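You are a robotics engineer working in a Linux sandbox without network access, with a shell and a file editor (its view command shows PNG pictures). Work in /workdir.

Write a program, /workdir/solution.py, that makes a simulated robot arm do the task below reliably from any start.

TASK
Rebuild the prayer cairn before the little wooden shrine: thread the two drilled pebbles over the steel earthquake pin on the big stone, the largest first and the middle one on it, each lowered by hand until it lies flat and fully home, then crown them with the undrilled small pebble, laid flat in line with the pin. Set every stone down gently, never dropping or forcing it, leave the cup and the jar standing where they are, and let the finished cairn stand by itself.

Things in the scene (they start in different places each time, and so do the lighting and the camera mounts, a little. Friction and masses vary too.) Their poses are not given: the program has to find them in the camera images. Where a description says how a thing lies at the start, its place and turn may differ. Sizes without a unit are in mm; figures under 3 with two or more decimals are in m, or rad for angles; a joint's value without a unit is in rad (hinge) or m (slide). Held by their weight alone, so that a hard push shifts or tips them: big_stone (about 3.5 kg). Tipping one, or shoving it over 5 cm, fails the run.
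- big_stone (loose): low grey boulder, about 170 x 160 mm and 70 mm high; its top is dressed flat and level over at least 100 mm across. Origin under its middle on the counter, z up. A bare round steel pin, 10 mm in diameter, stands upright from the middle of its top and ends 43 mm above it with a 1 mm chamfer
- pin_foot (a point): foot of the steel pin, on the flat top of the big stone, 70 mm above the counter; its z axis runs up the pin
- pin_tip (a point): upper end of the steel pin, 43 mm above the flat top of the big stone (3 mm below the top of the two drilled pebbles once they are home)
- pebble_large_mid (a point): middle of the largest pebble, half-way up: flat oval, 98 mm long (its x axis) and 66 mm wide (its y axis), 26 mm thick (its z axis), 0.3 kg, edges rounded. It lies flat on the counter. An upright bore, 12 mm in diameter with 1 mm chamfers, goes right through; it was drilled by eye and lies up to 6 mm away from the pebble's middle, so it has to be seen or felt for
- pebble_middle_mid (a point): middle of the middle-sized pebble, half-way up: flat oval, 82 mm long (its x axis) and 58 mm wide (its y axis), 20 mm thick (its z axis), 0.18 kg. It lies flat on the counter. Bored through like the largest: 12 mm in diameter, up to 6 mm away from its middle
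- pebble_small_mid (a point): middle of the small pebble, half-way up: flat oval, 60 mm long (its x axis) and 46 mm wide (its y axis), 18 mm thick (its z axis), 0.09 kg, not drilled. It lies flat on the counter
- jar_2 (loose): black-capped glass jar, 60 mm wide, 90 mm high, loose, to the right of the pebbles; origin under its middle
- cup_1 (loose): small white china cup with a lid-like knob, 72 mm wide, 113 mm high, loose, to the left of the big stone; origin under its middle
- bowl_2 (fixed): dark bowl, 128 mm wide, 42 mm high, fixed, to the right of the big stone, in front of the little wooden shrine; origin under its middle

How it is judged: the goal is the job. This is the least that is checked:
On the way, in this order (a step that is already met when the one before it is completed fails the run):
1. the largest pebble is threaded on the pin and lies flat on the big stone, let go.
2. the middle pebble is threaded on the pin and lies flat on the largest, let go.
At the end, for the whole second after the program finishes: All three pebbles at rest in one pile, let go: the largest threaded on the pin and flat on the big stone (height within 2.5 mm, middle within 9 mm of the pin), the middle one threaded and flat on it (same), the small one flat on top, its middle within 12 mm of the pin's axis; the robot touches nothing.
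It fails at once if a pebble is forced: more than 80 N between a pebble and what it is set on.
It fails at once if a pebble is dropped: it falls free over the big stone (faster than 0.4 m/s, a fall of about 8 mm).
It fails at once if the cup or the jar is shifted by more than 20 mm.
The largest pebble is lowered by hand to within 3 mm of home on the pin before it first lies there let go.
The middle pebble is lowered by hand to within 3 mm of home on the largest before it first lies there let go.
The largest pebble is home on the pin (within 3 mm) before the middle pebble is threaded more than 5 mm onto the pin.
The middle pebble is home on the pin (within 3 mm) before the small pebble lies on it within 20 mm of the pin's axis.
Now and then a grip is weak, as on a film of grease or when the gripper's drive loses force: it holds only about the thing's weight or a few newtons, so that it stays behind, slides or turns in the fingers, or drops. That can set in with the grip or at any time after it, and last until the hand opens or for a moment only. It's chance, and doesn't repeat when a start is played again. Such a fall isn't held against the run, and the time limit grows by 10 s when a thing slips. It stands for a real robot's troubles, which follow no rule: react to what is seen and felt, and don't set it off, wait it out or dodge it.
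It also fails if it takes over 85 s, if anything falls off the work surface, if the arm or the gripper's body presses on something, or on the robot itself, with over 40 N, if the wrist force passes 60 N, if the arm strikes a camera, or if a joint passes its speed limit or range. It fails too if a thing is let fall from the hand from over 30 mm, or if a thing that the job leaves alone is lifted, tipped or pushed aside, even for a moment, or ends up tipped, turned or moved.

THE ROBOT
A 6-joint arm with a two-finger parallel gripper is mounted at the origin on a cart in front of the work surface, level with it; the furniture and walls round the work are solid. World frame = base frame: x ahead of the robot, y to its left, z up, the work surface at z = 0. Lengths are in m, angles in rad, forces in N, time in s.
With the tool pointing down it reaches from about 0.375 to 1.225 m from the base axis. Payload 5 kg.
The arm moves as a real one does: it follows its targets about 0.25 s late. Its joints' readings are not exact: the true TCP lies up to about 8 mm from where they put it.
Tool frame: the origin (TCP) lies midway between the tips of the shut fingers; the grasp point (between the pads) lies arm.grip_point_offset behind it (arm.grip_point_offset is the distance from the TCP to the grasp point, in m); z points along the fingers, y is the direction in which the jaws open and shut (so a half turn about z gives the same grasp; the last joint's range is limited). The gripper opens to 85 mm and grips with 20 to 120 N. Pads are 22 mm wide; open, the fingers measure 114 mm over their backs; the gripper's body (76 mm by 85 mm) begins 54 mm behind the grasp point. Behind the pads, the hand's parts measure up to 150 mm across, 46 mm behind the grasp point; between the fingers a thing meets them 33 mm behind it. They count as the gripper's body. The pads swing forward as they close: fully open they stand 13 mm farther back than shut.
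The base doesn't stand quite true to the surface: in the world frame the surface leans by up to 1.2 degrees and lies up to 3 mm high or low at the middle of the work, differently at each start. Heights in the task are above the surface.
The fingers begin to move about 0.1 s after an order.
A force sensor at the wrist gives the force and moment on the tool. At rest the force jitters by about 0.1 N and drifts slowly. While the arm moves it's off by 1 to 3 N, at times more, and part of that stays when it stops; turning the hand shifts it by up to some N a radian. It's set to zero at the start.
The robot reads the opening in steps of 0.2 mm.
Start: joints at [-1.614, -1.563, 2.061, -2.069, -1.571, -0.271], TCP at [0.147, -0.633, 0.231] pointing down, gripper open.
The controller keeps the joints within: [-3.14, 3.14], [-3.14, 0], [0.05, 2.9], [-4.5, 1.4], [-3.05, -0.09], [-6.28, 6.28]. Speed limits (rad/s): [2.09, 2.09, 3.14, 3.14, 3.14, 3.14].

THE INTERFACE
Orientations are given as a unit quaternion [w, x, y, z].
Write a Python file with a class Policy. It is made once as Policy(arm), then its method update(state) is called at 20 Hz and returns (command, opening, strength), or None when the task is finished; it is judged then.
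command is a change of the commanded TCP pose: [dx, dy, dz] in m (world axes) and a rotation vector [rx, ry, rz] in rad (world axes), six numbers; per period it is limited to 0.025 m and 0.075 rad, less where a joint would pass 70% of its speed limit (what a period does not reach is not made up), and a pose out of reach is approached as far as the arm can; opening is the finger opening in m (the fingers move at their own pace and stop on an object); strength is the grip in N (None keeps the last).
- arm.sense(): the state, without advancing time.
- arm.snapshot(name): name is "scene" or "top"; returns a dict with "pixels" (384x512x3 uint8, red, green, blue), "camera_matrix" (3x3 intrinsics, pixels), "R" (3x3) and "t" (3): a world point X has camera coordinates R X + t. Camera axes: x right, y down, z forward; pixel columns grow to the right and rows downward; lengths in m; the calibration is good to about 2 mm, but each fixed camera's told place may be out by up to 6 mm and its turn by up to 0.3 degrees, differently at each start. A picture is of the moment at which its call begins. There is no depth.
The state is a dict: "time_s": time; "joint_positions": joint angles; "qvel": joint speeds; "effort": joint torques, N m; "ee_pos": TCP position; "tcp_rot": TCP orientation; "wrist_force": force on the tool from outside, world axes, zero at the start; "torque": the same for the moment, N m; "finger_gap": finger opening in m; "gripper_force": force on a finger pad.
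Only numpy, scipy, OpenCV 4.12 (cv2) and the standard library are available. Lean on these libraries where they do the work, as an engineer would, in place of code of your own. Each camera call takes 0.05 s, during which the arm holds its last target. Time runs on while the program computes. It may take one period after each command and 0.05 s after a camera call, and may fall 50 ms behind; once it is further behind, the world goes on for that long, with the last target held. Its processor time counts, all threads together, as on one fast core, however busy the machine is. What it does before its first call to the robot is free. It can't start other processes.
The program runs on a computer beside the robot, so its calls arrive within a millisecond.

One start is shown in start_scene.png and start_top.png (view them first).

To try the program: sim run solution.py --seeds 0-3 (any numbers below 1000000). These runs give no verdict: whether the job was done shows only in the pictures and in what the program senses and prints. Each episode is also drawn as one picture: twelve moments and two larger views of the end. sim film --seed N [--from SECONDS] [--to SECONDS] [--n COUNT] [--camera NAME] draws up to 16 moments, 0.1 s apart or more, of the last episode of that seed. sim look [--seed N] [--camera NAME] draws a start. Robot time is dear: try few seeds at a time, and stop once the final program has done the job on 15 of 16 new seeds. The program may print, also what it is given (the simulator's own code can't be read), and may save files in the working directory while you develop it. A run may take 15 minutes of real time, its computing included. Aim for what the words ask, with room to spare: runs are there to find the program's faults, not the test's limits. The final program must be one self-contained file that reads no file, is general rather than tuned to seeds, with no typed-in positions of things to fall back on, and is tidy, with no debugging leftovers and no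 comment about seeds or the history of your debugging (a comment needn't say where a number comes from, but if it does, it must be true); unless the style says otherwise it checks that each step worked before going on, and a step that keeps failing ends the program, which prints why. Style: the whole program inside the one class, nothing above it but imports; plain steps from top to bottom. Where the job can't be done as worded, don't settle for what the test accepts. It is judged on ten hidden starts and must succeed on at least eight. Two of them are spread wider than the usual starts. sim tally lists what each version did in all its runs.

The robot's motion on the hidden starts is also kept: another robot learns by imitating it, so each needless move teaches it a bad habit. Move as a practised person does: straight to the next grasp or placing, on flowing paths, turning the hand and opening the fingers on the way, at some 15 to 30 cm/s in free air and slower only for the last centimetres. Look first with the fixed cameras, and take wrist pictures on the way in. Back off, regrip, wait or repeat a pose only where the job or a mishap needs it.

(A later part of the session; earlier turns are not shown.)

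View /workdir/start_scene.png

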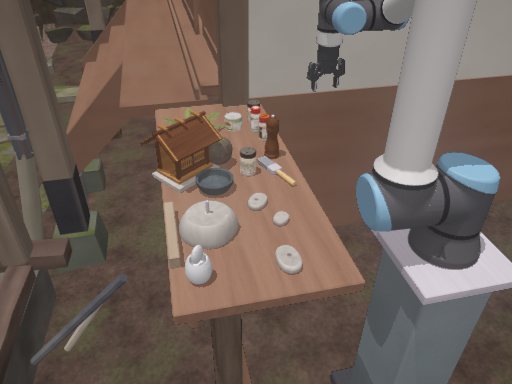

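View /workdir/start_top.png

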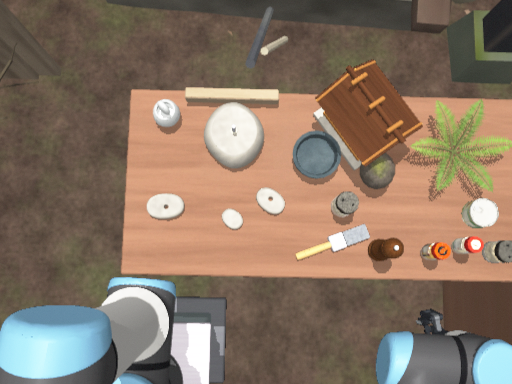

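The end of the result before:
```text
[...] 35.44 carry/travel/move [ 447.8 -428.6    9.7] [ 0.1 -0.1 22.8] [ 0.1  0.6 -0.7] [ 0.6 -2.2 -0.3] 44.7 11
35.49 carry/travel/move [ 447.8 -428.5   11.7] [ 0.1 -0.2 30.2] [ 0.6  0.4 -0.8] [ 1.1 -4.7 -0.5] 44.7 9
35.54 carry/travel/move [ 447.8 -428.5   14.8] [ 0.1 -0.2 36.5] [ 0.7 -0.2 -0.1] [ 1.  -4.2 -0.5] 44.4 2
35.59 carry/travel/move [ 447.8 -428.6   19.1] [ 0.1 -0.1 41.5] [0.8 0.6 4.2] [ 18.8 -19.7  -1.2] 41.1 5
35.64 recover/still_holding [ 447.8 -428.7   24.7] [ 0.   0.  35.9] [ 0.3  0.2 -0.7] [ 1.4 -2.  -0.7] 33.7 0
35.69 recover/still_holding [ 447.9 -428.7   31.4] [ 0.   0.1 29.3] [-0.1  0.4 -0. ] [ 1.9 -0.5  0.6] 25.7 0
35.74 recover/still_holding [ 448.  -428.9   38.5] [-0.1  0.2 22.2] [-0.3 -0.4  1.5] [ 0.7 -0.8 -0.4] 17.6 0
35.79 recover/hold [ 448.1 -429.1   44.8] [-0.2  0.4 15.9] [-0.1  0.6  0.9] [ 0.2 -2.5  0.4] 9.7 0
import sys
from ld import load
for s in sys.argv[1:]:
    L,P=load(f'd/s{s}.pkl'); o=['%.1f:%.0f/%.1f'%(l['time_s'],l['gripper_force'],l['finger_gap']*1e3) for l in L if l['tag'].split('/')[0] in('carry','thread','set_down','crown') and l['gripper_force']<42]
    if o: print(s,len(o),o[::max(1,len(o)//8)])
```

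```bash
cd /workdir && python3 gf.py 10 11 12 13 14 15 16 17 18 19 20 21 22 23 100 105 106 203 205 234
```

```text
10 64 ['21.7:7/57.4', '22.1:6/57.4', '22.5:6/57.4', '22.9:6/57.4', '23.3:6/57.4', '23.7:6/57.4', '24.1:6/57.4', '24.5:6/57.4']
12 20 ['7.6:0/69.3', '7.7:0/70.0', '7.8:0/70.0', '7.9:0/70.0', '8.0:0/70.0', '8.1:0/70.0', '8.2:0/64.2', '33.1:0/62.0', '33.2:0/62.0', '33.3:0/62.0']
14 29 ['7.2:0/69.3', '7.4:0/70.0', '7.5:0/70.0', '7.7:0/70.0', '7.8:0/64.2', '32.6:0/62.0', '32.7:0/62.0', '39.9:0/49.9', '40.1:0/49.9', '40.2:0/49.9']
16 61 ['14.8:8/65.6', '15.1:6/65.6', '15.5:7/65.6', '15.8:7/65.6', '16.2:7/65.6', '16.5:7/65.6', '16.9:8/65.6', '17.2:8/65.6', '17.6:8/65.6']
22 6 ['7.5:19/65.1', '7.5:12/65.3', '7.6:12/65.3', '7.6:11/65.3', '7.7:6/65.3', '7.7:4/63.1']
23 1 ['29.7:0/48.2']
100 163 ['8.1:42/64.5', '15.2:12/65.3', '20.5:27/56.5', '21.5:27/56.5', '22.6:27/56.5', '23.6:27/56.5', '24.6:27/56.5', '25.6:27/56.5', '26.6:27/56.5']
205 4 ['27.6:23/44.0', '27.6:18/44.2', '27.7:5/44.2', '27.7:6/40.3']
234 6 ['35.4:19/44.2', '35.4:11/44.7', '35.5:9/44.7', '35.5:2/44.4', '35.6:5/41.1', '39.4:38/43.3']
```

```bash
cd /workdir && sed -i 's|self.state\["gripper_force"\] < self.GRIP / 2|self.state["gripper_force"] < 0.75 * self.GRIP|' solution.py && awk 'length>120' solution.py; md5sum solution.py; sim run solution.py --seeds 300-307 2>&1 | cut -c1-200 | tee f1.log
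```

```text
5ff33ef0211f3ee535e4238e29b33052  solution.py
seed 300: ran (34.36 s, 0.11 s of it while the program computed)
  peaks (forces smoothed over 0.04 s; joint_speed as a share of its limit): {'wrist_N': 15.79, 'joint_speed': 0.34}
  printed:
    The cairn is built.
seed 301: ran (36.62 s, 0.17 s of it while the program computed)
  peaks (forces smoothed over 0.04 s; joint_speed as a share of its limit): {'wrist_N': 28.45, 'joint_speed': 0.47}
  printed:
    The cairn is built.
seed 302: ran (33.42 s, 0.07 s of it while the program computed)
  peaks (forces smoothed over 0.04 s; joint_speed as a share of its limit): {'wrist_N': 12.93, 'joint_speed': 0.43}
  printed:
    The cairn is built.
seed 303: ran (35.34 s, 0.14 s of it while the program computed)
  peaks (forces smoothed over 0.04 s; joint_speed as a share of its limit): {'wrist_N': 24.92, 'joint_speed': 0.34}
  printed:
    The cairn is built.
seed 304: ran (33.56 s, 0.11 s of it while the program computed)
  peaks (forces smoothed over 0.04 s; joint_speed as a share of its limit): {'wrist_N': 21.99, 'joint_speed': 0.45}
  printed:
    The cairn is built.
seed 305: ran (34.03 s, 0.23 s of it while the program computed)
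  peaks (forces smoothed over 0.04 s; joint_speed as a share of its limit): {'wrist_N': 19.09, 'joint_speed': 0.47}
  printed:
    The cairn is built.
seed 306: ran (34.69 s, 0.24 s of it while the program computed)
  peaks (forces smoothed over 0.04 s; joint_speed as a share of its limit): {'wrist_N': 19.08, 'joint_speed': 0.3}
  printed:
    The cairn is built.
seed 307: ran (34.98 s, 0.13 s of it while the program computed)
  peaks (forces smoothed over 0.04 s; joint_speed as a share of its limit): {'wrist_N': 20.17, 'joint_speed': 0.48}
  printed:
    The cairn is built.
seed 300 drawn, picture: /workdir/pics/film_136_300.png
seed 301 drawn, picture: /workdir/pics/film_136_301.png
seed 302 drawn, picture: /workdir/pics/film_136_302.png
seed 303 drawn, picture: /workdir/pics/film_136_303.png
seed 304 drawn, picture: /workdir/pics/film_136_304.png
seed 305 drawn, picture: /workdir/pics/film_136_305.png
seed 306 drawn, picture: /workdir/pics/film_136_306.png
seed 307 drawn, picture: /workdir/pics/film_136_307.png
8 run
```

```bash
cd /workdir && sim run solution.py --seeds 308-315 2>&1 | cut -c1-200 | tee f2.log; python3 - <<'E'
import cv2,glob,numpy as np,os
ims=[]
for s in range(300,316):
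    f=max(glob.glob(f'pics/film_*_{s}.png'),key=os.path.getmtime); i=cv2.resize(cv2.imread(f)[845:1045,770:990],None,fx=1.8,fy=1.8,interpolation=cv2.INTER_CUBIC); cv2.putText(i,str(s),(3,20),0,.7,(0,0,255),2); ims.append(i)
cv2.imwrite('z.png',np.vstack([np.hstack(ims[i:i+4]) for i in range(0,16,4)]))
E
```

View /workdir/z.png

```text
seed 308: ran (36.68 s, 0.12 s of it while the program computed)
  peaks (forces smoothed over 0.04 s; joint_speed as a share of its limit): {'wrist_N': 17.76, 'joint_speed': 0.49}
  printed:
    The cairn is built.
seed 309: ran (35.37 s, 0.17 s of it while the program computed)
  peaks (forces smoothed over 0.04 s; joint_speed as a share of its limit): {'wrist_N': 18.73, 'joint_speed': 0.33}
  printed:
    The cairn is built.
seed 310: ran (33.67 s, 0.12 s of it while the program computed)
  peaks (forces smoothed over 0.04 s; joint_speed as a share of its limit): {'wrist_N': 17.89, 'joint_speed': 0.38}
  printed:
    The cairn is built.
seed 311: ran (34.75 s, 0.15 s of it while the program computed)
  peaks (forces smoothed over 0.04 s; joint_speed as a share of its limit): {'wrist_N': 23.61, 'joint_speed': 0.33}
  printed:
    The cairn is built.
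seed 312: ran (44.98 s, 0.13 s of it while the program computed)
  peaks (forces smoothed over 0.04 s; joint_speed as a share of its limit): {'wrist_N': 26.26, 'joint_speed': 0.49}
  printed:
    The largest pebble: it has moved in the fingers.
    The cairn is built.
seed 313: ran (36.7 s, 0.1 s of it while the program computed)
  peaks (forces smoothed over 0.04 s; joint_speed as a share of its limit): {'wrist_N': 21.19, 'joint_speed': 0.39}
  printed:
    The cairn is built.
seed 314: ran (41.67 s, 0.17 s of it while the program computed)
  peaks (forces smoothed over 0.04 s; joint_speed as a share of its limit): {'wrist_N': 18.24, 'joint_speed': 0.22}
  printed:
    The small pebble: it slipped from the fingers.
    The small pebble: it slipped from the fingers.
    The cairn is built.
seed 315: ran (40.13 s, 0.18 s of it while the program computed)
  peaks (forces smoothed over 0.04 s; joint_speed as a share of its limit): {'wrist_N': 17.16, 'joint_speed': 0.47}
  printed:
    The largest pebble: it slipped from the fingers.
    The largest pebble: it slipped from the fingers.
    The cairn is built.
seed 308 drawn, picture: /workdir/pics/film_144_308.png
seed 309 drawn, picture: /workdir/pics/film_144_309.png
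seed 310 drawn, picture: /workdir/pics/film_144_310.png
seed 311 drawn, picture: /workdir/pics/film_144_311.png
seed 312 drawn, picture: /workdir/pics/film_144_312.png
seed 313 drawn, picture: /workdir/pics/film_144_313.png
seed 314 drawn, picture: /workdir/pics/film_144_314.png
seed 315 drawn, picture: /workdir/pics/film_144_315.png
8 run
```

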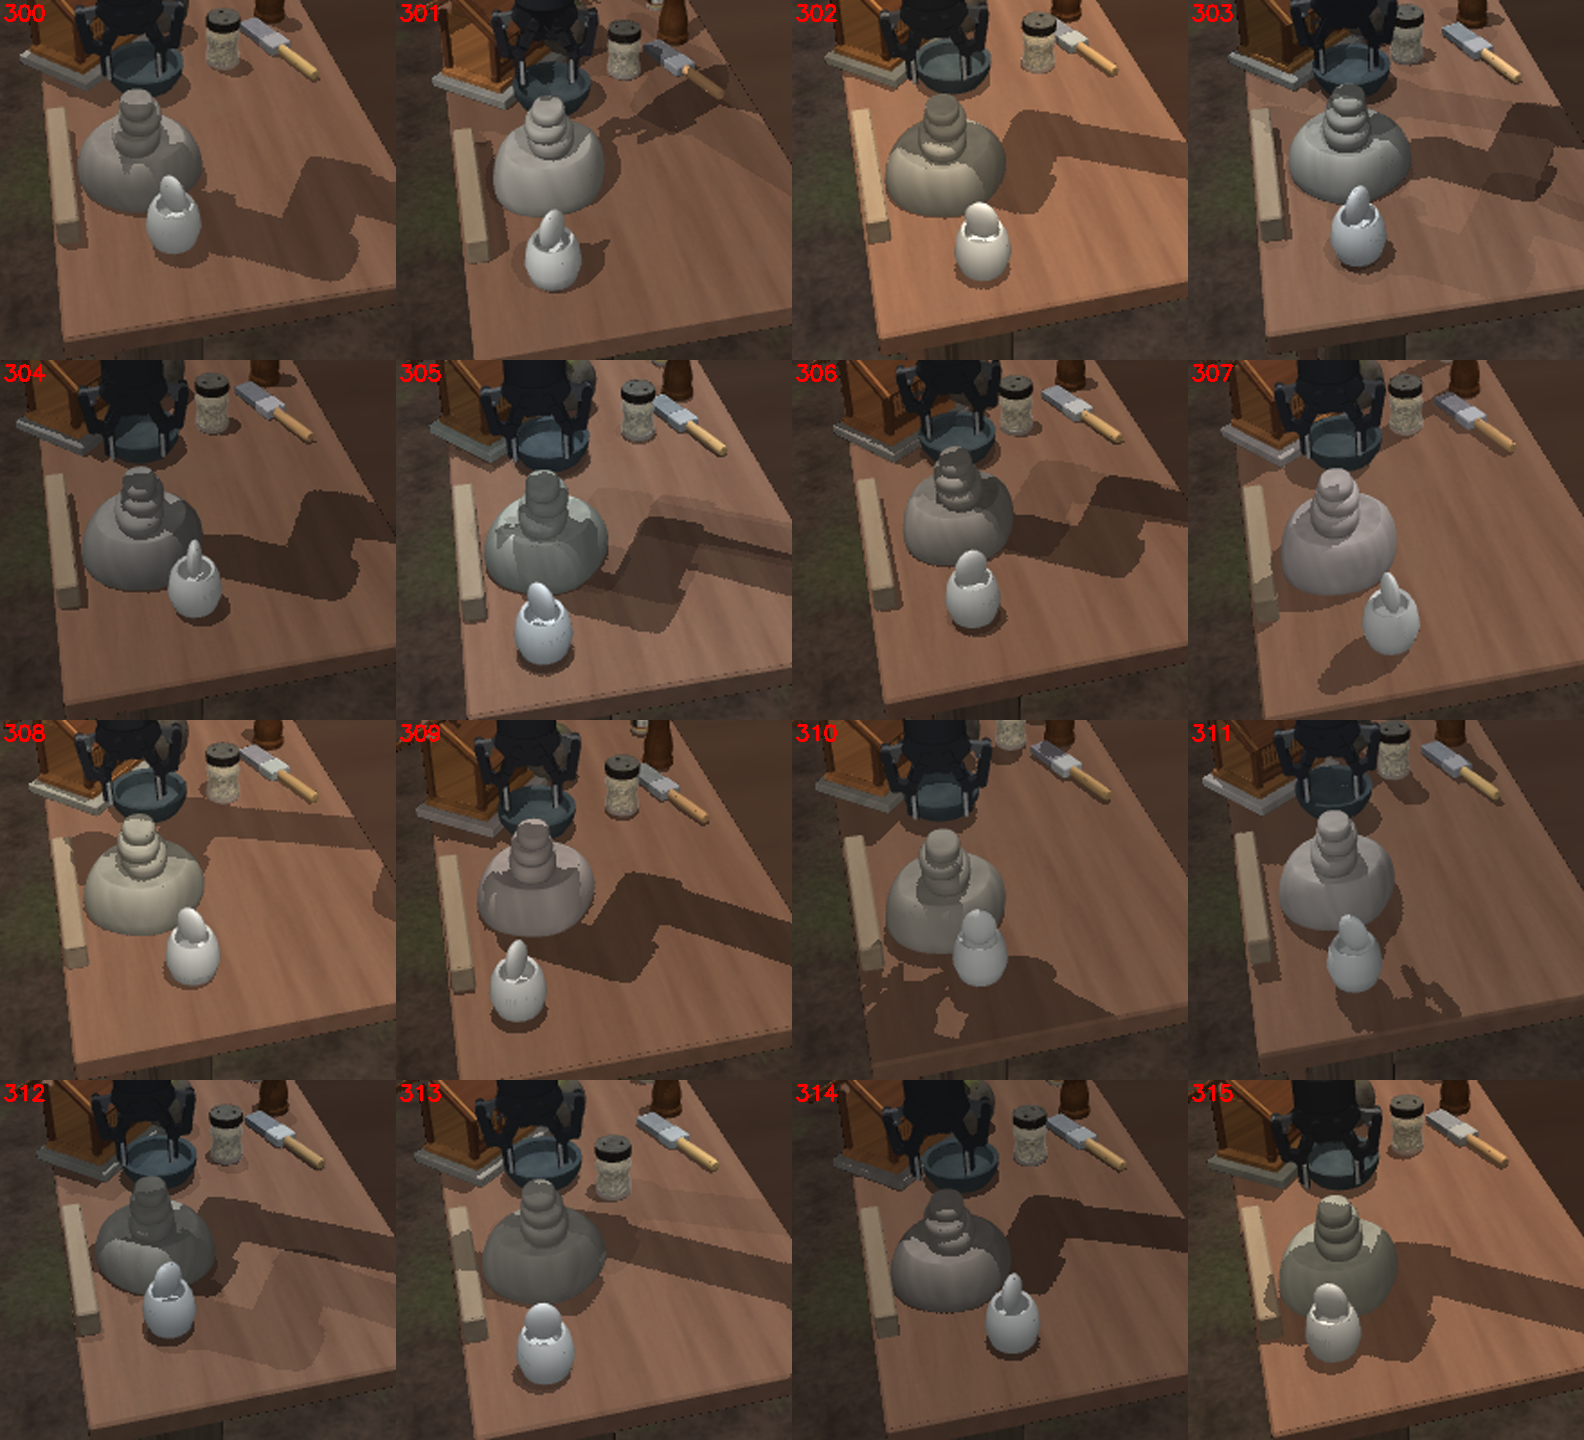

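```bash
cd /workdir && sim film --seed 312 --from 6.5 --to 19 --n 16 --camera scene; sim film --seed 315 --from 5.5 --to 14 --n 16 --camera scene; sim tally | tail -12 | cut -c1-220; md5sum solution.py; grep -n "print(\|open(\|seed" solution.py
```

```text
picture: /workdir/pics/part_2_312.png
picture: /workdir/pics/part_3_315.png
version 7, grab.py: 64 runs, on seeds 12-35,200-239; peak wrist force 0 N, highest fall 0 mm, largest shift of a thing to be left alone 0 mm
version 8, dev.py: 1 runs, on seeds 12; peak wrist force 44 N, highest fall 1 mm, largest shift of a thing to be left alone 0 mm
version 9, dev.py: 1 runs, on seeds 13; peak wrist force 43 N, highest fall 0 mm, largest shift of a thing to be left alone 0 mm
version 10, dev.py: 1 runs, on seeds 14; peak wrist force 26 N, highest fall 2 mm, largest shift of a thing to be left alone 0 mm
version 11, dev.py: 8 runs, on seeds 15-22; peak wrist force 31 N, highest fall 0 mm, largest shift of a thing to be left alone 0 mm
version 12, dev.py: 1 runs, on seeds 23; peak wrist force 16 N, highest fall 50 mm, largest shift of a thing to be left alone 0 mm
version 13, dev.py: 1 runs, on seeds 23; peak wrist force 15 N, highest fall 11 mm, largest shift of a thing to be left alone 0 mm
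version 14, dev.py: 1 runs, on seeds 23; peak wrist force 16 N, highest fall 11 mm, largest shift of a thing to be left alone 0 mm
version 15, solution.py: 16 runs, on seeds 100-115; peak wrist force 30 N, highest fall 19 mm, largest shift of a thing to be left alone 3 mm
version 16, dev.py: 3 runs, on seeds 100,105-106; peak wrist force 22 N, highest fall 0 mm, largest shift of a thing to be left alone 3 mm
version 17, dev.py: 5 runs, on seeds 100,105,203,205,234; peak wrist force 24 N, highest fall 1 mm, largest shift of a thing to be left alone 0 mm
version 18, solution.py as it stands: 16 runs, on seeds 300-315; peak wrist force 28 N, highest fall 1 mm, largest shift of a thing to be left alone 0 mm
5ff33ef0211f3ee535e4238e29b33052  solution.py
69:            print(f"Stopped: {reason}")
91:                    print(f"The {pebble.name} pebble: {mishap}.")
99:        print("The cairn is built.")
```

View /workdir/pics/part_2_312.png

View /workdir/pics/part_3_315.png

```bash
cd /workdir && sim tally | cut -c1-200 | head -12
```

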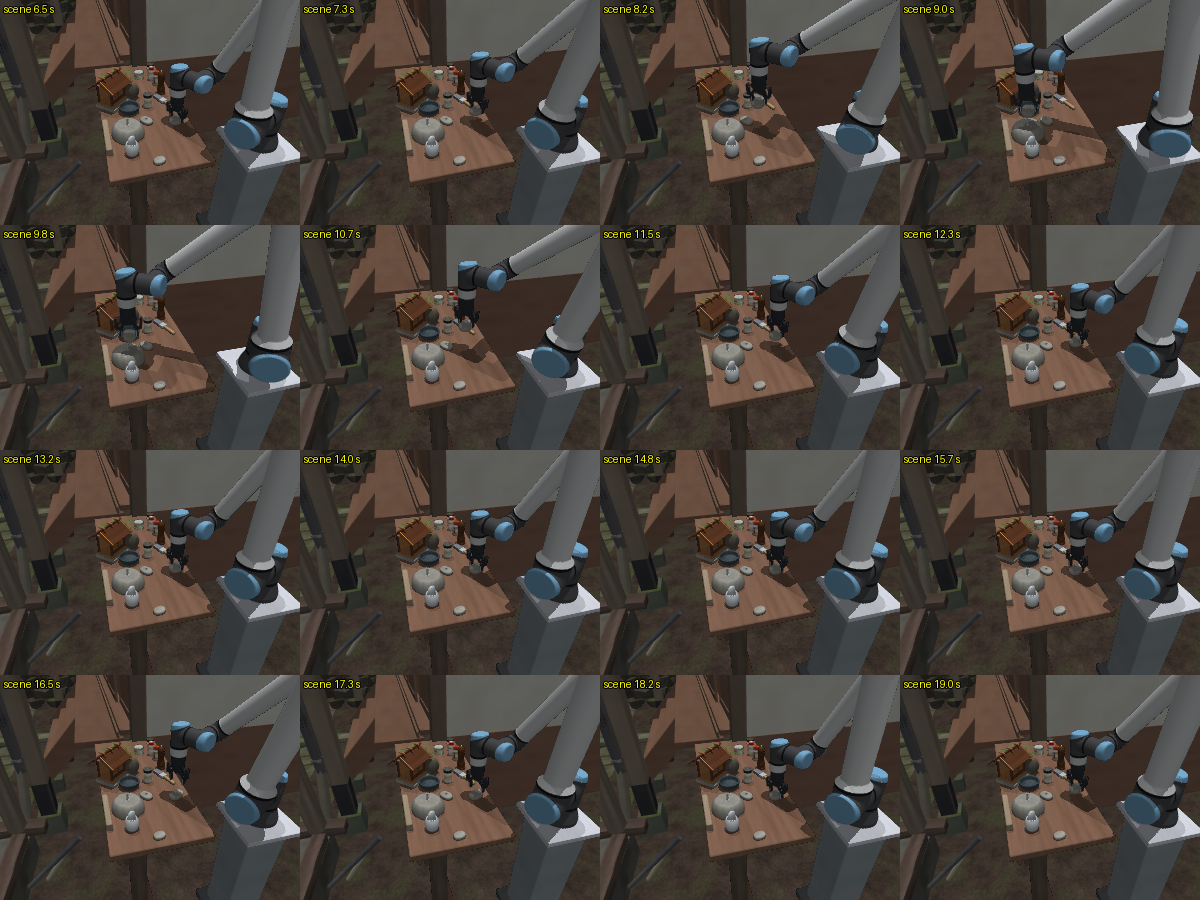

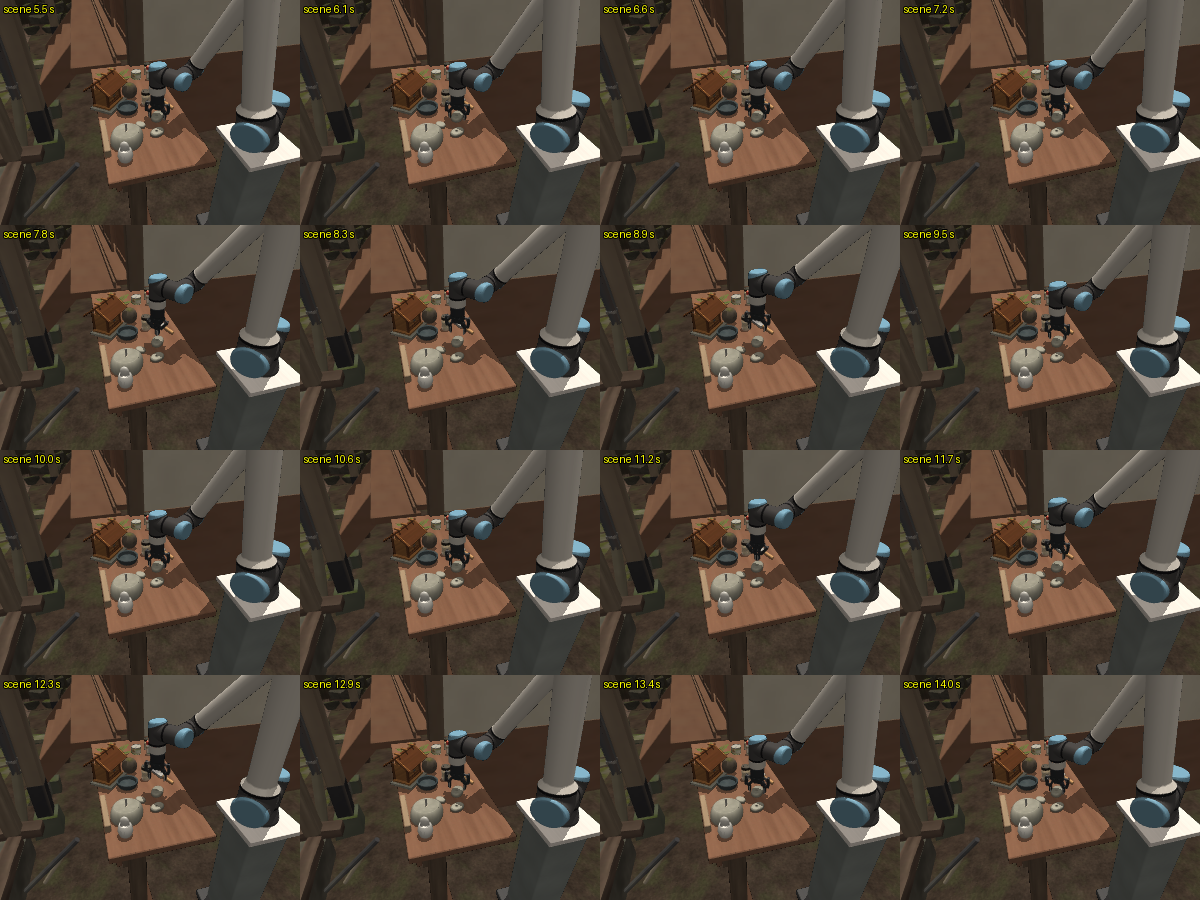

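```text
versions 1-6: 26 runs
version 7, grab.py: 64 runs, on seeds 12-35,200-239; peak wrist force 0 N, highest fall 0 mm, largest shift of a thing to be left alone 0 mm
version 8, dev.py: 1 runs, on seeds 12; peak wrist force 44 N, highest fall 1 mm, largest shift of a thing to be left alone 0 mm
version 9, dev.py: 1 runs, on seeds 13; peak wrist force 43 N, highest fall 0 mm, largest shift of a thing to be left alone 0 mm
version 10, dev.py: 1 runs, on seeds 14; peak wrist force 26 N, highest fall 2 mm, largest shift of a thing to be left alone 0 mm
version 11, dev.py: 8 runs, on seeds 15-22; peak wrist force 31 N, highest fall 0 mm, largest shift of a thing to be left alone 0 mm
version 12, dev.py: 1 runs, on seeds 23; peak wrist force 16 N, highest fall 50 mm, largest shift of a thing to be left alone 0 mm
version 13, dev.py: 1 runs, on seeds 23; peak wrist force 15 N, highest fall 11 mm, largest shift of a thing to be left alone 0 mm
version 14, dev.py: 1 runs, on seeds 23; peak wrist force 16 N, highest fall 11 mm, largest shift of a thing to be left alone 0 mm
version 15, solution.py: 16 runs, on seeds 100-115; peak wrist force 30 N, highest fall 19 mm, largest shift of a thing to be left alone 3 mm
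version 16, dev.py: 3 runs, on seeds 100,105-106; peak wrist force 22 N, highest fall 0 mm, largest shift of a thing to be left alone 3 mm
version 17, dev.py: 5 runs, on seeds 100,105,203,205,234; peak wrist force 24 N, highest fall 1 mm, largest shift of a thing to be left alone 0 mm
```

```bash
cd /workdir && cat > v16.py <<'E'
from ld import load
import numpy as np,cv2
L,P=load('d/s106.pkl')
last=None
for l in L:
    if l['tag']!=last: print('%.1f'%l['time_s'],l['tag'],np.round(np.array(l['ee_pos'])*1e3),np.round(l['wrist_force'],1),round(l['finger_gap']*1e3)); last=l['tag']
tops=[(t,c['pixels']) for t,n,_,c in P if n=='top']
print([round(t,1) for t,_ in tops])
ims=[cv2.resize(i[90:300,140:400,::-1],None,fx=2,fy=2) for _,i in tops]
ims+=[ims[0]*0]*(-len(ims)%4)
cv2.imwrite('z.png',np.vstack([np.hstack(ims[i:i+4]) for i in range(0,len(ims),4)]))
E
python3 v16.py
```

View /workdir/z.png

```text
0.0 pick/travel/move [ 147. -633.  231.] [0. 0. 0.] 85
2.3 pick/move [ 368. -248.  177.] [-1.1 -0.2  0.2] 85
2.6 pick/sight_hand [ 396. -199.  156.] [-0.3  0.8  0.9] 77
2.7 pick/move [ 403. -186.  144.] [ 0.3  0.3 -0.2] 77
3.3 pick/descend [ 414. -169.   69.] [-0.4  0.1  0.2] 77
5.8 pick/move [ 417. -167.   -6.] [-7.7  4.5 18.5] 77
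5.9 pick/grip/settle [ 417. -166.   -6.] [-1.3  0.1  1.2] 77
6.3 pick/grip [ 417. -166.    0.] [-0.5 -0.2  0.1] 77
6.8 carry/travel/move [ 417. -167.    3.] [-0.2 -0.5 -2. ] 64
8.5 carry/move [ 570. -171.  151.] [-0.3 -0.3 -4. ] 64
8.8 carry/settle [ 634. -172.  149.] [ 1.7 -0.2 -3.1] 64
9.0 carry/sight_hand [ 649. -172.  146.] [ 1.4  0.4 -3.6] 64
9.1 carry/move [ 653. -172.  143.] [ 0.9 -0.5 -3.3] 64
9.5 thread/descend [ 656. -171.  137.] [ 0.9 -0.5 -2.8] 64
12.5 set_down/descend [ 656. -170.   92.] [ 0.1  1.2 -2.7] 64
13.8 let_go/hold [ 656. -170.   78.] [-3.5  1.6  7. ] 64
14.1 pick/travel/move [ 656. -170.   78.] [ 0.3 -0.1  0.5] 76
15.3 pick/move [619. -64. 150.] [-0.2  0.1  1.1] 77
15.5 pick/sight_hand [600. -10. 147.] [-1.4  0.4  0.8] 69
15.6 pick/move [594.   5. 139.] [-0.7  0.3 -0. ] 69
16.2 pick/descend [588.  21.  70.] [-1.4 -0.3  0.2] 69
16.6 pick/grip/settle [587.  22.  27.] [-1.3 -0.  -0.1] 69
17.0 pick/grip [586.  22.  10.] [-1.  -0.1  0.1] 69
17.5 carry/travel/move [587.  22.   9.] [-1.5 -0.4  5.1] 56
19.0 carry/move [626. -82. 150.] [ 0.  -0.4 -1.4] 56
19.2 carry/settle [ 643. -127.  150.] [ 0.2 -0.8 -2.7] 56
19.5 carry/sight_hand [ 654. -160.  147.] [ 1.4 -0.5 -1.8] 56
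19.6 carry/move [ 655. -164.  145.] [ 0.2 -0.3 -2.7] 56
20.0 thread/descend [ 657. -168.  141.] [ 0.9  0.1 -1.6] 56
21.9 set_down/descend [ 656. -168.  116.] [-1.2 -0.1 -1.5] 56
23.7 let_go/hold [ 656. -168.  105.] [-9.   3.2 18.9] 56
23.9 pick/travel/move [ 656. -168.  105.] [ 0.4 -0.1  0.4] 68
25.5 pick/move [ 528. -371.  150.] [-0.8 -0.2  0.6] 69
25.7 pick/sight_hand [ 496. -421.  147.] [-1.8 -0.4  0.5] 57
25.8 pick/move [ 487. -434.  139.] [-1.1 -0.5 -0.5] 57
26.4 pick/descend [ 478. -451.   68.] [-1.5  0.   0.8] 57
26.8 pick/grip/settle [ 478. -452.   27.] [-0.9 -0.2  0.2] 57
27.2 pick/grip [ 478. -452.    7.] [-0.7 -0.1  0.5] 57
27.7 carry/travel/move [ 478. -453.    7.] [-1.1 -1.1  2. ] 43
29.7 carry/move [ 606. -252.  150.] [-0.   0.1 -1.1] 43
29.8 carry/settle [ 612. -242.  150.] [ 1.3  0.6 -0.5] 43
30.2 carry/sight_hand [ 650. -181.  149.] [ 1.2  0.3 -0.4] 43
30.3 carry/move [ 652. -178.  149.] [ 0.5  0.4 -0.3] 43
30.7 set_down/descend [ 653. -174.  146.] [ 0.5 -0.1  0. ] 43
31.7 let_go/hold [ 652. -173.  128.] [-4.8  1.5 13. ] 43
31.9 move [ 652. -173.  128.] [0.4 0.  0.6] 56
32.2 settle [ 652. -173.  132.] [ 0.4 -0.1 -0.9] 57
Traceback (most recent call last):
  File "/workdir/v16.py", line 8, in <module>
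    print([round(t,1) for t,_ in tops])
           ~~~~~^^^^^
TypeError: type str doesn't define __round__ method
```

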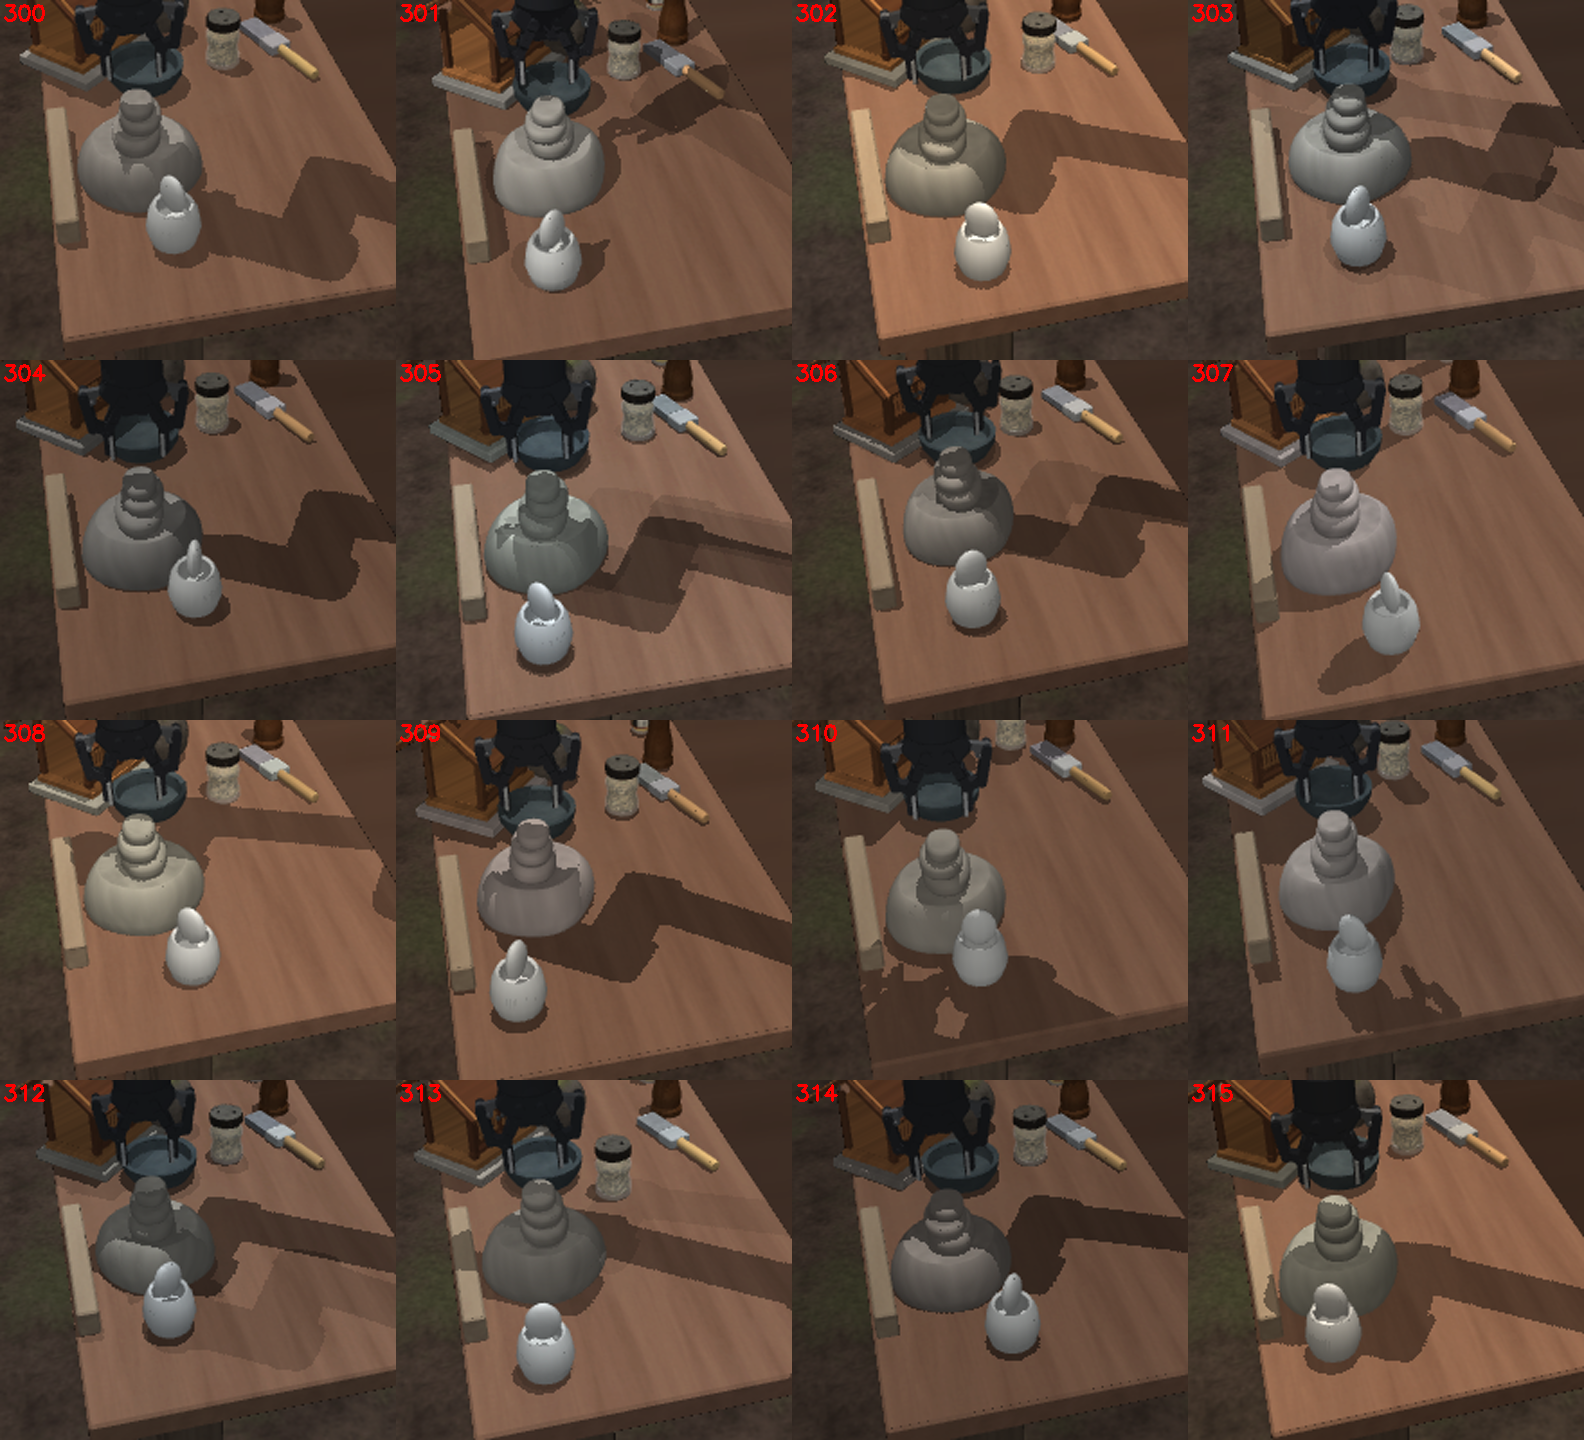

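```bash
cd /workdir && cat > v16.py <<'E'
from ld import load
import numpy as np,cv2
L,P=load('d/s106.pkl')
rows=[]
for cam,box in (('scene',(slice(100,310),slice(150,370))),('top',(slice(60,330),slice(110,400)))):
    S=[(st['time_s'],c['pixels']) for t,n,st,c in P if n==cam]; print(cam,[round(t,1) for t,_ in S])
    a=S[0][1].astype(int); r=[cv2.resize(S[0][1][box][...,::-1],(600,570))]
    for _,b in (S[-3],S[-1]): r.append(cv2.resize(np.clip(128+3*(b.astype(int)-a),0,255).astype(np.uint8)[box],(600,570)))
    rows.append(np.hstack(r))
cv2.imwrite('z.png',np.vstack(rows))
E
python3 v16.py; python3 v7.py 106 16.1 18.3 2;  python3 v7.py 106 26.2 28.6 2
```

View /workdir/z.png

```text
scene [0.1, 2.7, 9.1, 13.8, 15.6, 19.6, 23.7, 25.8, 30.3, 31.7, 32.7]
top [0.0, 2.6, 9.0, 15.5, 19.5, 25.7, 30.2]
16.13 pick/move [588.   20.6  84.5] [ -1.4   1.  -39.7] [-0.3 -0.6  0.4] [3.  0.2 2.2] 69.1 0
16.23 pick/descend [587.6  20.9  70.3] [ -1.1   0.7 -36.5] [-1.4 -0.3  0.2] [2.6 1.3 2.2] 69.1 0
16.33 pick/descend [587.3  21.2  56.7] [ -0.8   0.4 -30.9] [-0.7 -0.7 -0.7] [ 2.9 -0.1  2.1] 69.1 0
16.43 pick/descend [587.   21.4  44.7] [ -0.5   0.2 -25.1] [-1.1 -0.7 -0. ] [1.9 0.9 3.1] 69.1 0
16.53 pick/descend [586.8  21.5  34.7] [ -0.3   0.1 -20.1] [-0.9 -0.2 -0.2] [1.6 0.2 2.1] 69.1 0
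16.63 pick/grip/settle [586.7  21.6  26.7] [ -0.1   0.1 -15.9] [-1.3 -0.  -0.1] [2.  0.8 1.1] 69.1 0
16.73 pick/grip/settle [586.6  21.6  20.3] [ -0.1   0.  -11.6] [-1.1 -0.4  0.1] [1.3 1.1 2.3] 69.1 0
16.83 pick/grip/settle [586.5  21.6  15.3] [-0.   0.  -7.1] [-1.2 -0.7 -0.1] [ 1.5 -1.2  1.9] 69.1 0
16.93 pick/grip/settle [586.5  21.7  11.9] [ 0.   0.  -3.7] [-0.7 -0.3  0.2] [3.8 0.2 1.9] 69.1 0
17.03 pick/grip [586.5  21.7   9.9] [ 0.  -0.  -1.7] [-1.  -0.1  0.1] [ 1.8 -0.1  2.8] 69.1 0
17.13 pick/grip [586.5  21.7   9. ] [ 0.  -0.  -0.6] [-0.9 -0.3  0.2] [2.7 0.8 1.7] 69.1 0
17.23 pick/grip [586.5  21.6   8.6] [0.  0.  0.1] [-0.9 -0.1  0.4] [1.  1.8 1.4] 60.3 0
17.33 pick/grip [586.6  21.6   8.6] [-0.1  0.   0.5] [-3.3 -0.   6.1] [ 4.  73.9  2.1] 57.2 10
17.43 pick/grip [586.8  21.6   9. ] [-0.3  0.1  0.5] [-3.9  0.2  9.3] [ 3.9 96.6  0.7] 55.9 48
17.53 carry/travel/move [586.8  21.6   9.1] [-0.3  0.1  5.4] [ 0.1 -0.7  0.5] [ -6.8 -19.5   2.7] 55.7 53
17.63 carry/travel/move [586.4  21.7   9.6] [ 0.1 -0.  16. ] [-0.9 -0.4 -2.4] [ 3.4 -1.   2.1] 55.7 53
17.73 carry/travel/move [586.2  21.7  12.6] [ 0.3 -0.1 30. ] [-0.7 -0.4 -2.8] [ 3.6 -1.   2.8] 55.7 53
17.83 carry/travel/move [586.2  21.7  20. ] [ 0.3 -0.1 41.4] [-0.5  0.2 -3. ] [ 2.8 -1.   1.9] 55.7 53
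17.93 carry/travel/move [586.4  21.7  32.1] [ 0.1 -0.  47.9] [-1.  -0.3 -2.4] [ 2.8 -1.3  2.1] 55.7 53
18.03 carry/travel/move [586.7  21.6  47.5] [-0.2  0.  51.1] [-0.8  0.1 -1.8] [ 3.6 -1.3  2. ] 55.7 53
18.13 carry/travel/move [586.9  21.6  64.7] [-0.4  0.1 52.6] [-0.9 -0.4 -2.2] [ 3.7 -0.8  2. ] 55.7 53
18.23 carry/travel/move [587.   21.5  82.7] [ 0.2 -1.8 51.8] [-0.7 -0.1 -1.6] [ 3.4 -2.3  1.5] 55.7 53
26.23 pick/move [ 478.1 -448.6   97.5] [ -0.2  -2.8 -42.4] [-1.8 -0.6  0.1] [0.7 1.  2. ] 57.0 0
26.33 pick/move [ 478.1 -449.7   83.3] [  0.   -2.3 -41.9] [-1.5 -0.7 -0.2] [0.2 1.8 2.7] 57.0 0
26.43 pick/descend [ 478.1 -450.8   68.4] [  0.   -1.6 -38.2] [-1.5  0.   0.8] [0.8 0.9 2.1] 57.0 0
26.53 pick/descend [ 478.2 -451.5   54.1] [ -0.   -0.8 -31.8] [-1.1 -0.7  0. ] [-1.   0.3  1.9] 57.0 0
26.63 pick/descend [ 478.2 -452.    41.5] [ -0.   -0.3 -25.5] [-1.1 -1.  -0.2] [-0.3  0.8  1.7] 57.0 0
26.73 pick/descend [ 478.2 -452.2   31.3] [ -0.   -0.1 -20.2] [-0.4 -0.3 -0.2] [0.2 0.4 2.1] 57.0 0
26.83 pick/grip/settle [ 478.2 -452.3   23.2] [ -0.   -0.  -15.4] [-0.7  0.1 -0.1] [-0.3 -0.1  2.4] 57.0 0
26.93 pick/grip/settle [ 478.1 -452.3   16.8] [  0.   -0.  -10.8] [-0.5 -0.4  0.1] [1.5 0.7 1.3] 57.0 0
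27.03 pick/grip/settle [ 478.1 -452.3   12.1] [ 0.  -0.  -6.3] [-1.  -0.4  0.3] [0.3 0.3 2.9] 57.0 0
27.13 pick/grip/settle [ 478.1 -452.3    8.9] [ 0.  -0.  -3.2] [-0.9 -0.1  0.1] [1.5 1.1 1.3] 57.0 0
27.23 pick/grip [ 478.1 -452.3    7.3] [ 0.  -0.  -1.4] [-0.7 -0.1  0.5] [ 0.9 -0.2  1.3] 57.0 0
27.33 pick/grip [ 478.1 -452.3    6.4] [ 0.  -0.  -0.5] [-0.6 -0.3  0.8] [1.2 1.  1.8] 57.0 0
27.43 pick/grip [ 478.1 -452.3    6.1] [ 0.  -0.   0.2] [-0.7 -0.3  0.5] [0.5 0.1 1.1] 48.2 0
27.53 pick/grip [ 478.1 -452.4    6.1] [0.  0.  0.6] [-1.5 -0.1  2.1] [ 5.6 21.3  2.4] 45.1 3
27.63 pick/grip [ 478.2 -452.5    6.4] [-0.1  0.2  0.7] [-1.7 -0.2  3.4] [ 4.  28.1  1.5] 43.6 32
27.73 carry/travel/move [ 478.2 -452.5    6.6] [-0.1  0.1  5.5] [-0.6 -0.4  0.5] [-3.1 -2.1  1.2] 42.9 51
27.83 carry/travel/move [ 478.1 -452.2    7.2] [ 0.1 -0.1 16.2] [-0.9 -0.3 -0.7] [1.8 0.6 1.5] 42.9 51
27.93 carry/travel/move [ 478.  -452.2   10.3] [ 0.1 -0.2 30.5] [-0.8 -0.9 -1.3] [ 0.6 -0.   2.9] 42.9 51
28.03 carry/travel/move [ 478.  -452.2   17.8] [ 0.1 -0.2 42. ] [-1.4 -0.2 -1.9] [-0.   0.4  2. ] 42.9 51
28.13 carry/travel/move [ 478.1 -452.3   30.1] [ 0.  -0.  48.7] [-0.8  0.6 -1.6] [ 0.7 -0.7  1.8] 42.9 51
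28.23 carry/travel/move [ 478.2 -452.5   45.8] [-0.1  0.2 51.9] [-0.2  0.1 -0.9] [ 0.  -0.3  1.8] 42.9 51
28.33 carry/travel/move [ 478.3 -452.7   63.3] [-0.2  0.3 53.4] [-0.5 -0.3 -0.9] [ 0.4 -1.3  2.4] 42.9 51
28.43 carry/travel/move [ 478.4 -452.8   81.6] [ 0.9  2.2 52.5] [-0.8 -1.  -1. ] [0.8 0.4 3. ] 42.9 51
28.53 carry/travel/move [ 478.6 -452.7  100.3] [ 6.3 11.1 45. ] [-1.4 -1.3 -0.3] [-2.1  1.3  2.5] 42.9 51
```

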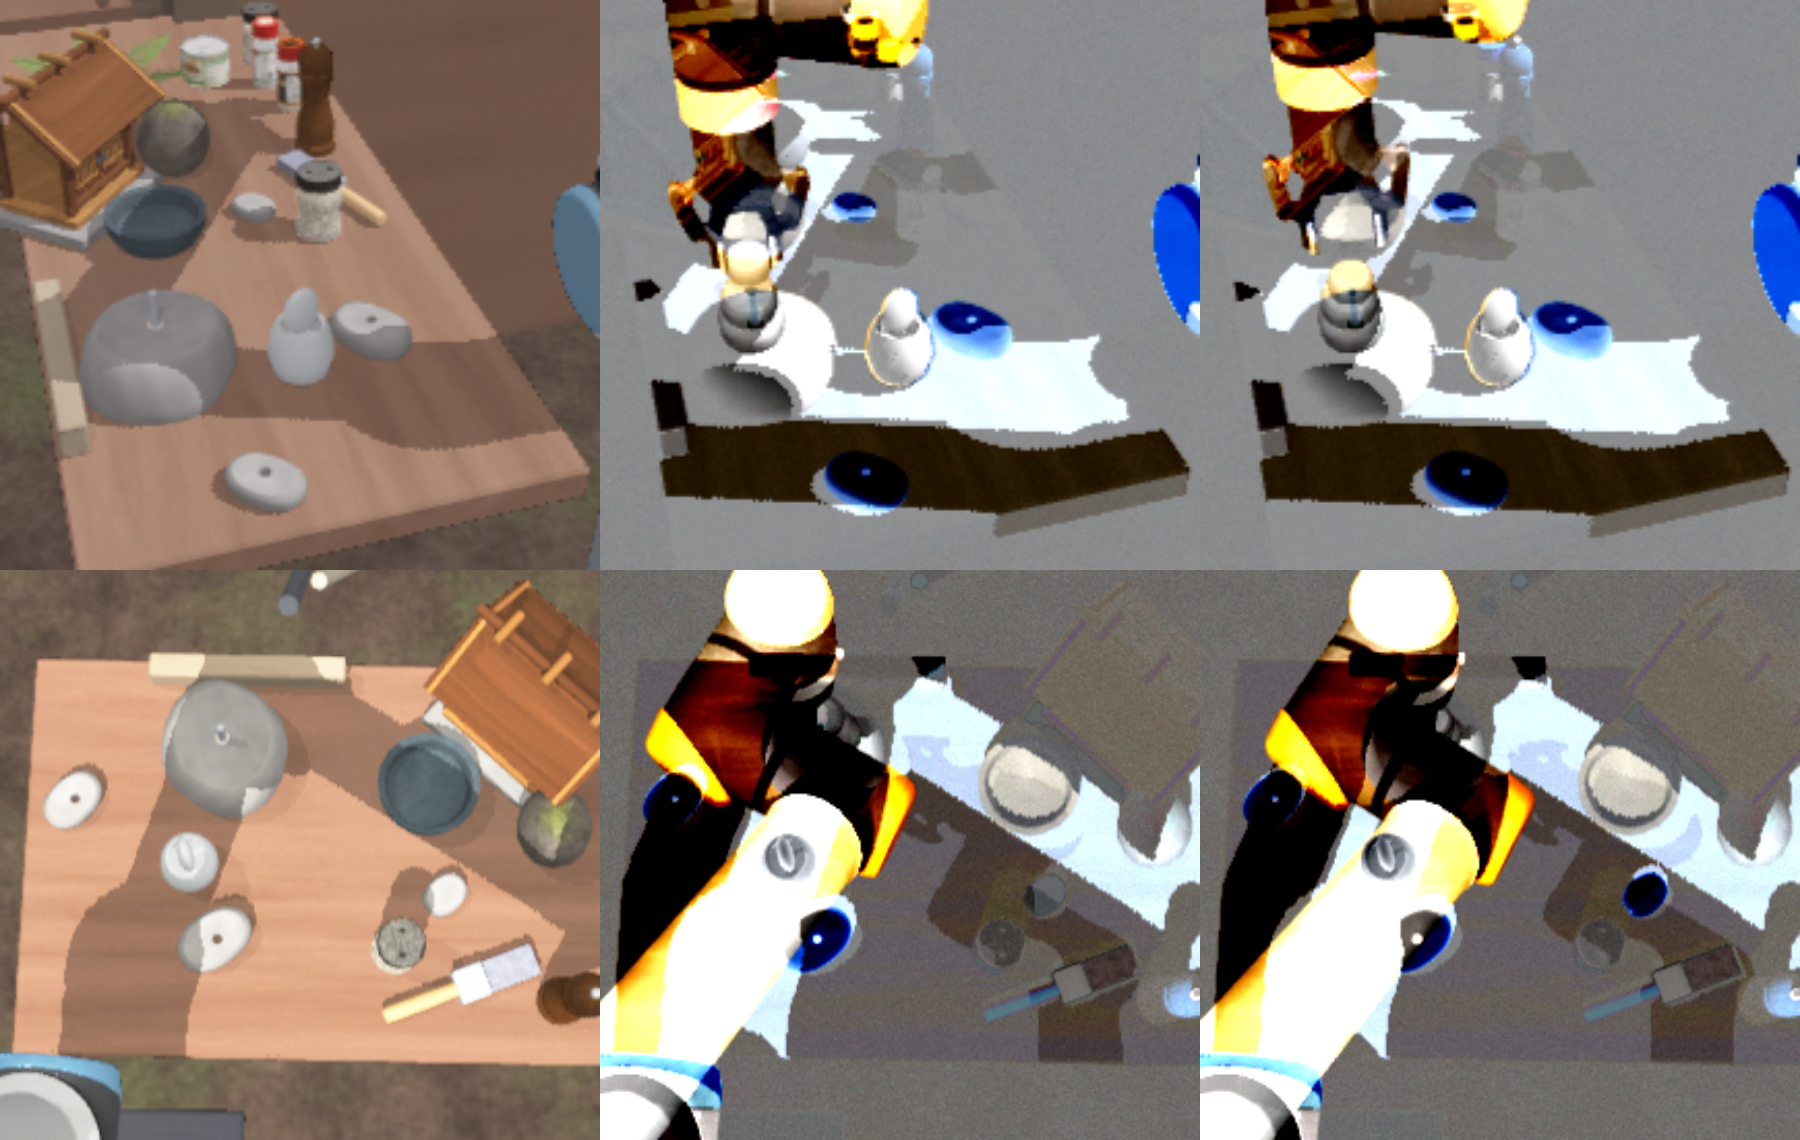

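```bash
cd /workdir && python3 v7.py 106 3.1 7.4 3; cat > v17.py <<'E'
from off import *
import glob,pickle
R=[]
for f in sorted(glob.glob('d/g*')):
    d=pickle.load(open(f,'rb')); a=Arm([(0,n,d['state'],d[n]) for n in('top','scene')]); p=Policy(a)
    pb=p.survey(); top=p.picture('top'); _,outs=p.stone_outlines(top)
    for o in outs:
        ov=p.oval(top,o,.045)
        if not(.05<ov.width<.08 and ov.length<.095 and ov.fill>.96): continue
        if min(np.linalg.norm((ov.mid-q.mid)[:2]) for q in pb)<.03: continue
        for q in pb:
            r=p.heading(-q.yaw).apply(ov.mid-q.mid)[:2]; half=.075-(.085-q.width-.011)/2*.7
            c=np.hypot(max(abs(r[0])-.018,0),max(abs(r[1])-half,0))-ov.width/2
            R.append((c*1e3,f,q.name,r*1e3,ov.width*1e3,ov.length*1e3))
for r in sorted(R,key=lambda r:r[0])[:14]: print('%.1f'%r[0],*r[1:4],'%.0f %.0f'%r[4:])
E
python3 v17.py
```

```text
3.13 pick/move [ 411.9 -170.9   90.9] [  4.3   3.7 -41.8] [-0.6 -0.6 -0. ] [ 1.2 -0.8  0.8] 77.0 0
3.28 pick/descend [ 414.4 -169.2   69. ] [  2.8   2.7 -37.6] [-0.4  0.1  0.2] [ 1.8 -0.1  1.3] 77.0 0
3.43 pick/descend [ 416.3 -167.8   48.5] [  1.    1.3 -28.3] [-0.4 -0.4 -0.7] [ 1.1 -1.5  3. ] 77.0 0
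3.58 pick/descend [ 417.1 -167.    32.5] [  0.2   0.5 -20.2] [-0.5 -0.1 -0.1] [ 1.  -1.9  1.5] 77.0 0
3.73 pick/descend [ 417.2 -166.7   21. ] [  0.    0.2 -15.7] [-0.5  0.1  0.3] [ 2.3 -0.   1.2] 77.0 0
3.88 pick/descend [ 417.3 -166.6   12.3] [ -0.    0.1 -10.8] [-0.7 -0.3  0.5] [2.3 7.1 3.3] 77.0 0
4.03 pick/descend [ 417.2 -166.5    6. ] [ 0.   0.  -5.5] [-0.8 -0.8  0.4] [2.9 7.3 3. ] 77.0 0
4.18 pick/descend [ 417.2 -166.5    2.5] [ 0.  -0.  -2.7] [-1.2 -0.4  0.5] [2.8 9.  3.2] 77.0 0
4.33 pick/descend [ 417.2 -166.5    0.9] [ 0.  -0.  -1.7] [-1.3 -0.2  0.8] [2.4 7.5 3.3] 77.0 0
4.48 pick/descend [ 417.2 -166.5   -0.1] [ 0.  -0.  -1.4] [-0.8 -0.3  0.8] [3.  8.8 3.3] 77.0 0
4.63 pick/descend [ 417.2 -166.5   -0.9] [ 0.  -0.  -1.3] [-0.9 -0.3  0.6] [2.2 7.5 3. ] 77.0 0
4.78 pick/descend [ 417.2 -166.5   -1.6] [ 0.  -0.  -1.3] [-1.3 -0.3  0.8] [2.6 9.  3.7] 77.0 0
4.93 pick/descend [ 417.2 -166.5   -2.3] [ 0.  -0.  -1.3] [-1.2 -0.3  1. ] [1.9 8.9 3. ] 77.0 0
5.08 pick/descend [ 417.2 -166.5   -2.9] [ 0.  -0.  -1.3] [-0.8 -0.2  0.6] [3.3 7.4 3.4] 77.0 0
5.23 pick/descend [ 417.2 -166.5   -3.6] [ 0.  -0.  -1.3] [-1.2 -0.2  0.8] [3.1 8.7 2.1] 77.0 0
5.38 pick/descend [ 417.2 -166.5   -4.3] [ 0.  -0.  -1.3] [-1.4 -0.   0.8] [3.1 9.  3. ] 77.0 0
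5.53 pick/descend [ 417.2 -166.5   -5. ] [ 0.  -0.  -1.3] [-1.4 -0.1  0.7] [3.1 9.6 3.6] 77.0 0
5.68 pick/descend [ 417.2 -166.5   -5.6] [ 0.  -0.  -1.3] [-1.3 -0.1  0.8] [4.  9.6 3.8] 77.0 0
5.83 pick/move [ 417.4 -166.5   -6. ] [-0.1  0.   0.8] [-7.7  4.5 18.5] [175.7 137.1  34.2] 77.0 9
5.98 pick/grip/settle [ 417.2 -166.4   -5.6] [ 0.  -0.   4.3] [-0.8 -0.1  0.3] [2.4 3.9 1.6] 77.0 0
6.13 pick/grip/settle [ 417.2 -166.4   -3.7] [ 0.  -0.   5.8] [-0.5 -0.4  0.3] [2.  3.8 1.7] 77.0 0
6.28 pick/grip/settle [ 417.3 -166.5   -0.7] [ 0.  -0.   2.8] [-0.9 -0.2  0. ] [2.2 2.7 2.6] 77.0 0
6.43 pick/grip [ 417.3 -166.5    1.1] [-0.   0.   1.1] [-0.9 -0.1 -0. ] [2.3 2.7 2.3] 77.0 0
6.58 pick/grip [ 417.2 -166.5    1.9] [0.  0.  0.9] [-0.8 -0.1 -0.1] [1.2 4.6 2.1] 66.0 0
6.73 pick/grip [ 417.4 -166.6    2.5] [-0.1  0.2  0.8] [-1.5 -0.2  3.8] [-1.1 30.1  1.7] 64.0 54
6.88 carry/travel/move [ 417.1 -166.3    2.8] [ 0.2 -0.2 10.7] [-0.8 -0.1 -3.3] [ 3.4 -2.1  2.4] 64.0 56
7.03 carry/travel/move [ 417.  -166.2    6.6] [ 0.3 -0.2 31.3] [-0.8 -0.3 -3.8] [ 2.2 -2.   3. ] 64.0 56
7.18 carry/travel/move [ 417.1 -166.3   20. ] [ 0.2 -0.1 47.2] [-1.3 -0.4 -4.2] [ 3.5 -2.1  1.3] 64.0 56
7.33 carry/travel/move [ 417.5 -166.7   42.9] [-0.2  0.2 53.5] [-0.7 -0.  -3.6] [ 2.  -2.7  0.7] 64.0 56
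-16.4 d/gs106.pkl largest [-24.3 -90.1] 71 73
-16.4 d/g65_3535.pkl small [ -2.8 -83.2] 69 73
-5.5 d/g4_921.pkl small [-15.5 -94.8] 70 76
-1.4 d/g46_3377.pkl small [-43.3  74.1] 57 70
0.0 d/g56_3467.pkl small [ 51.  -76.5] 70 76
3.1 d/g62_3516.pkl small [-49.1  72.9] 58 77
6.3 d/g22_1913.pkl middle [ -20.9 -110.6] 70 78
6.8 d/g19_1883.pkl middle [-58.7 -79.7] 70 76
9.1 d/gs9.pkl small [-47.2  88.6] 57 77
9.2 d/g50_3409.pkl largest [ -50.2 -103.4] 71 77
10.0 d/g6_915.pkl middle [45.7 95.8] 57 63
10.1 d/g57_3470.pkl middle [-61.7 -81. ] 70 76
10.4 d/g10_1814.pkl middle [  47.2 -104. ] 70 79
13.4 d/g45_3368.pkl middle [-15.  111.8] 58 75
```

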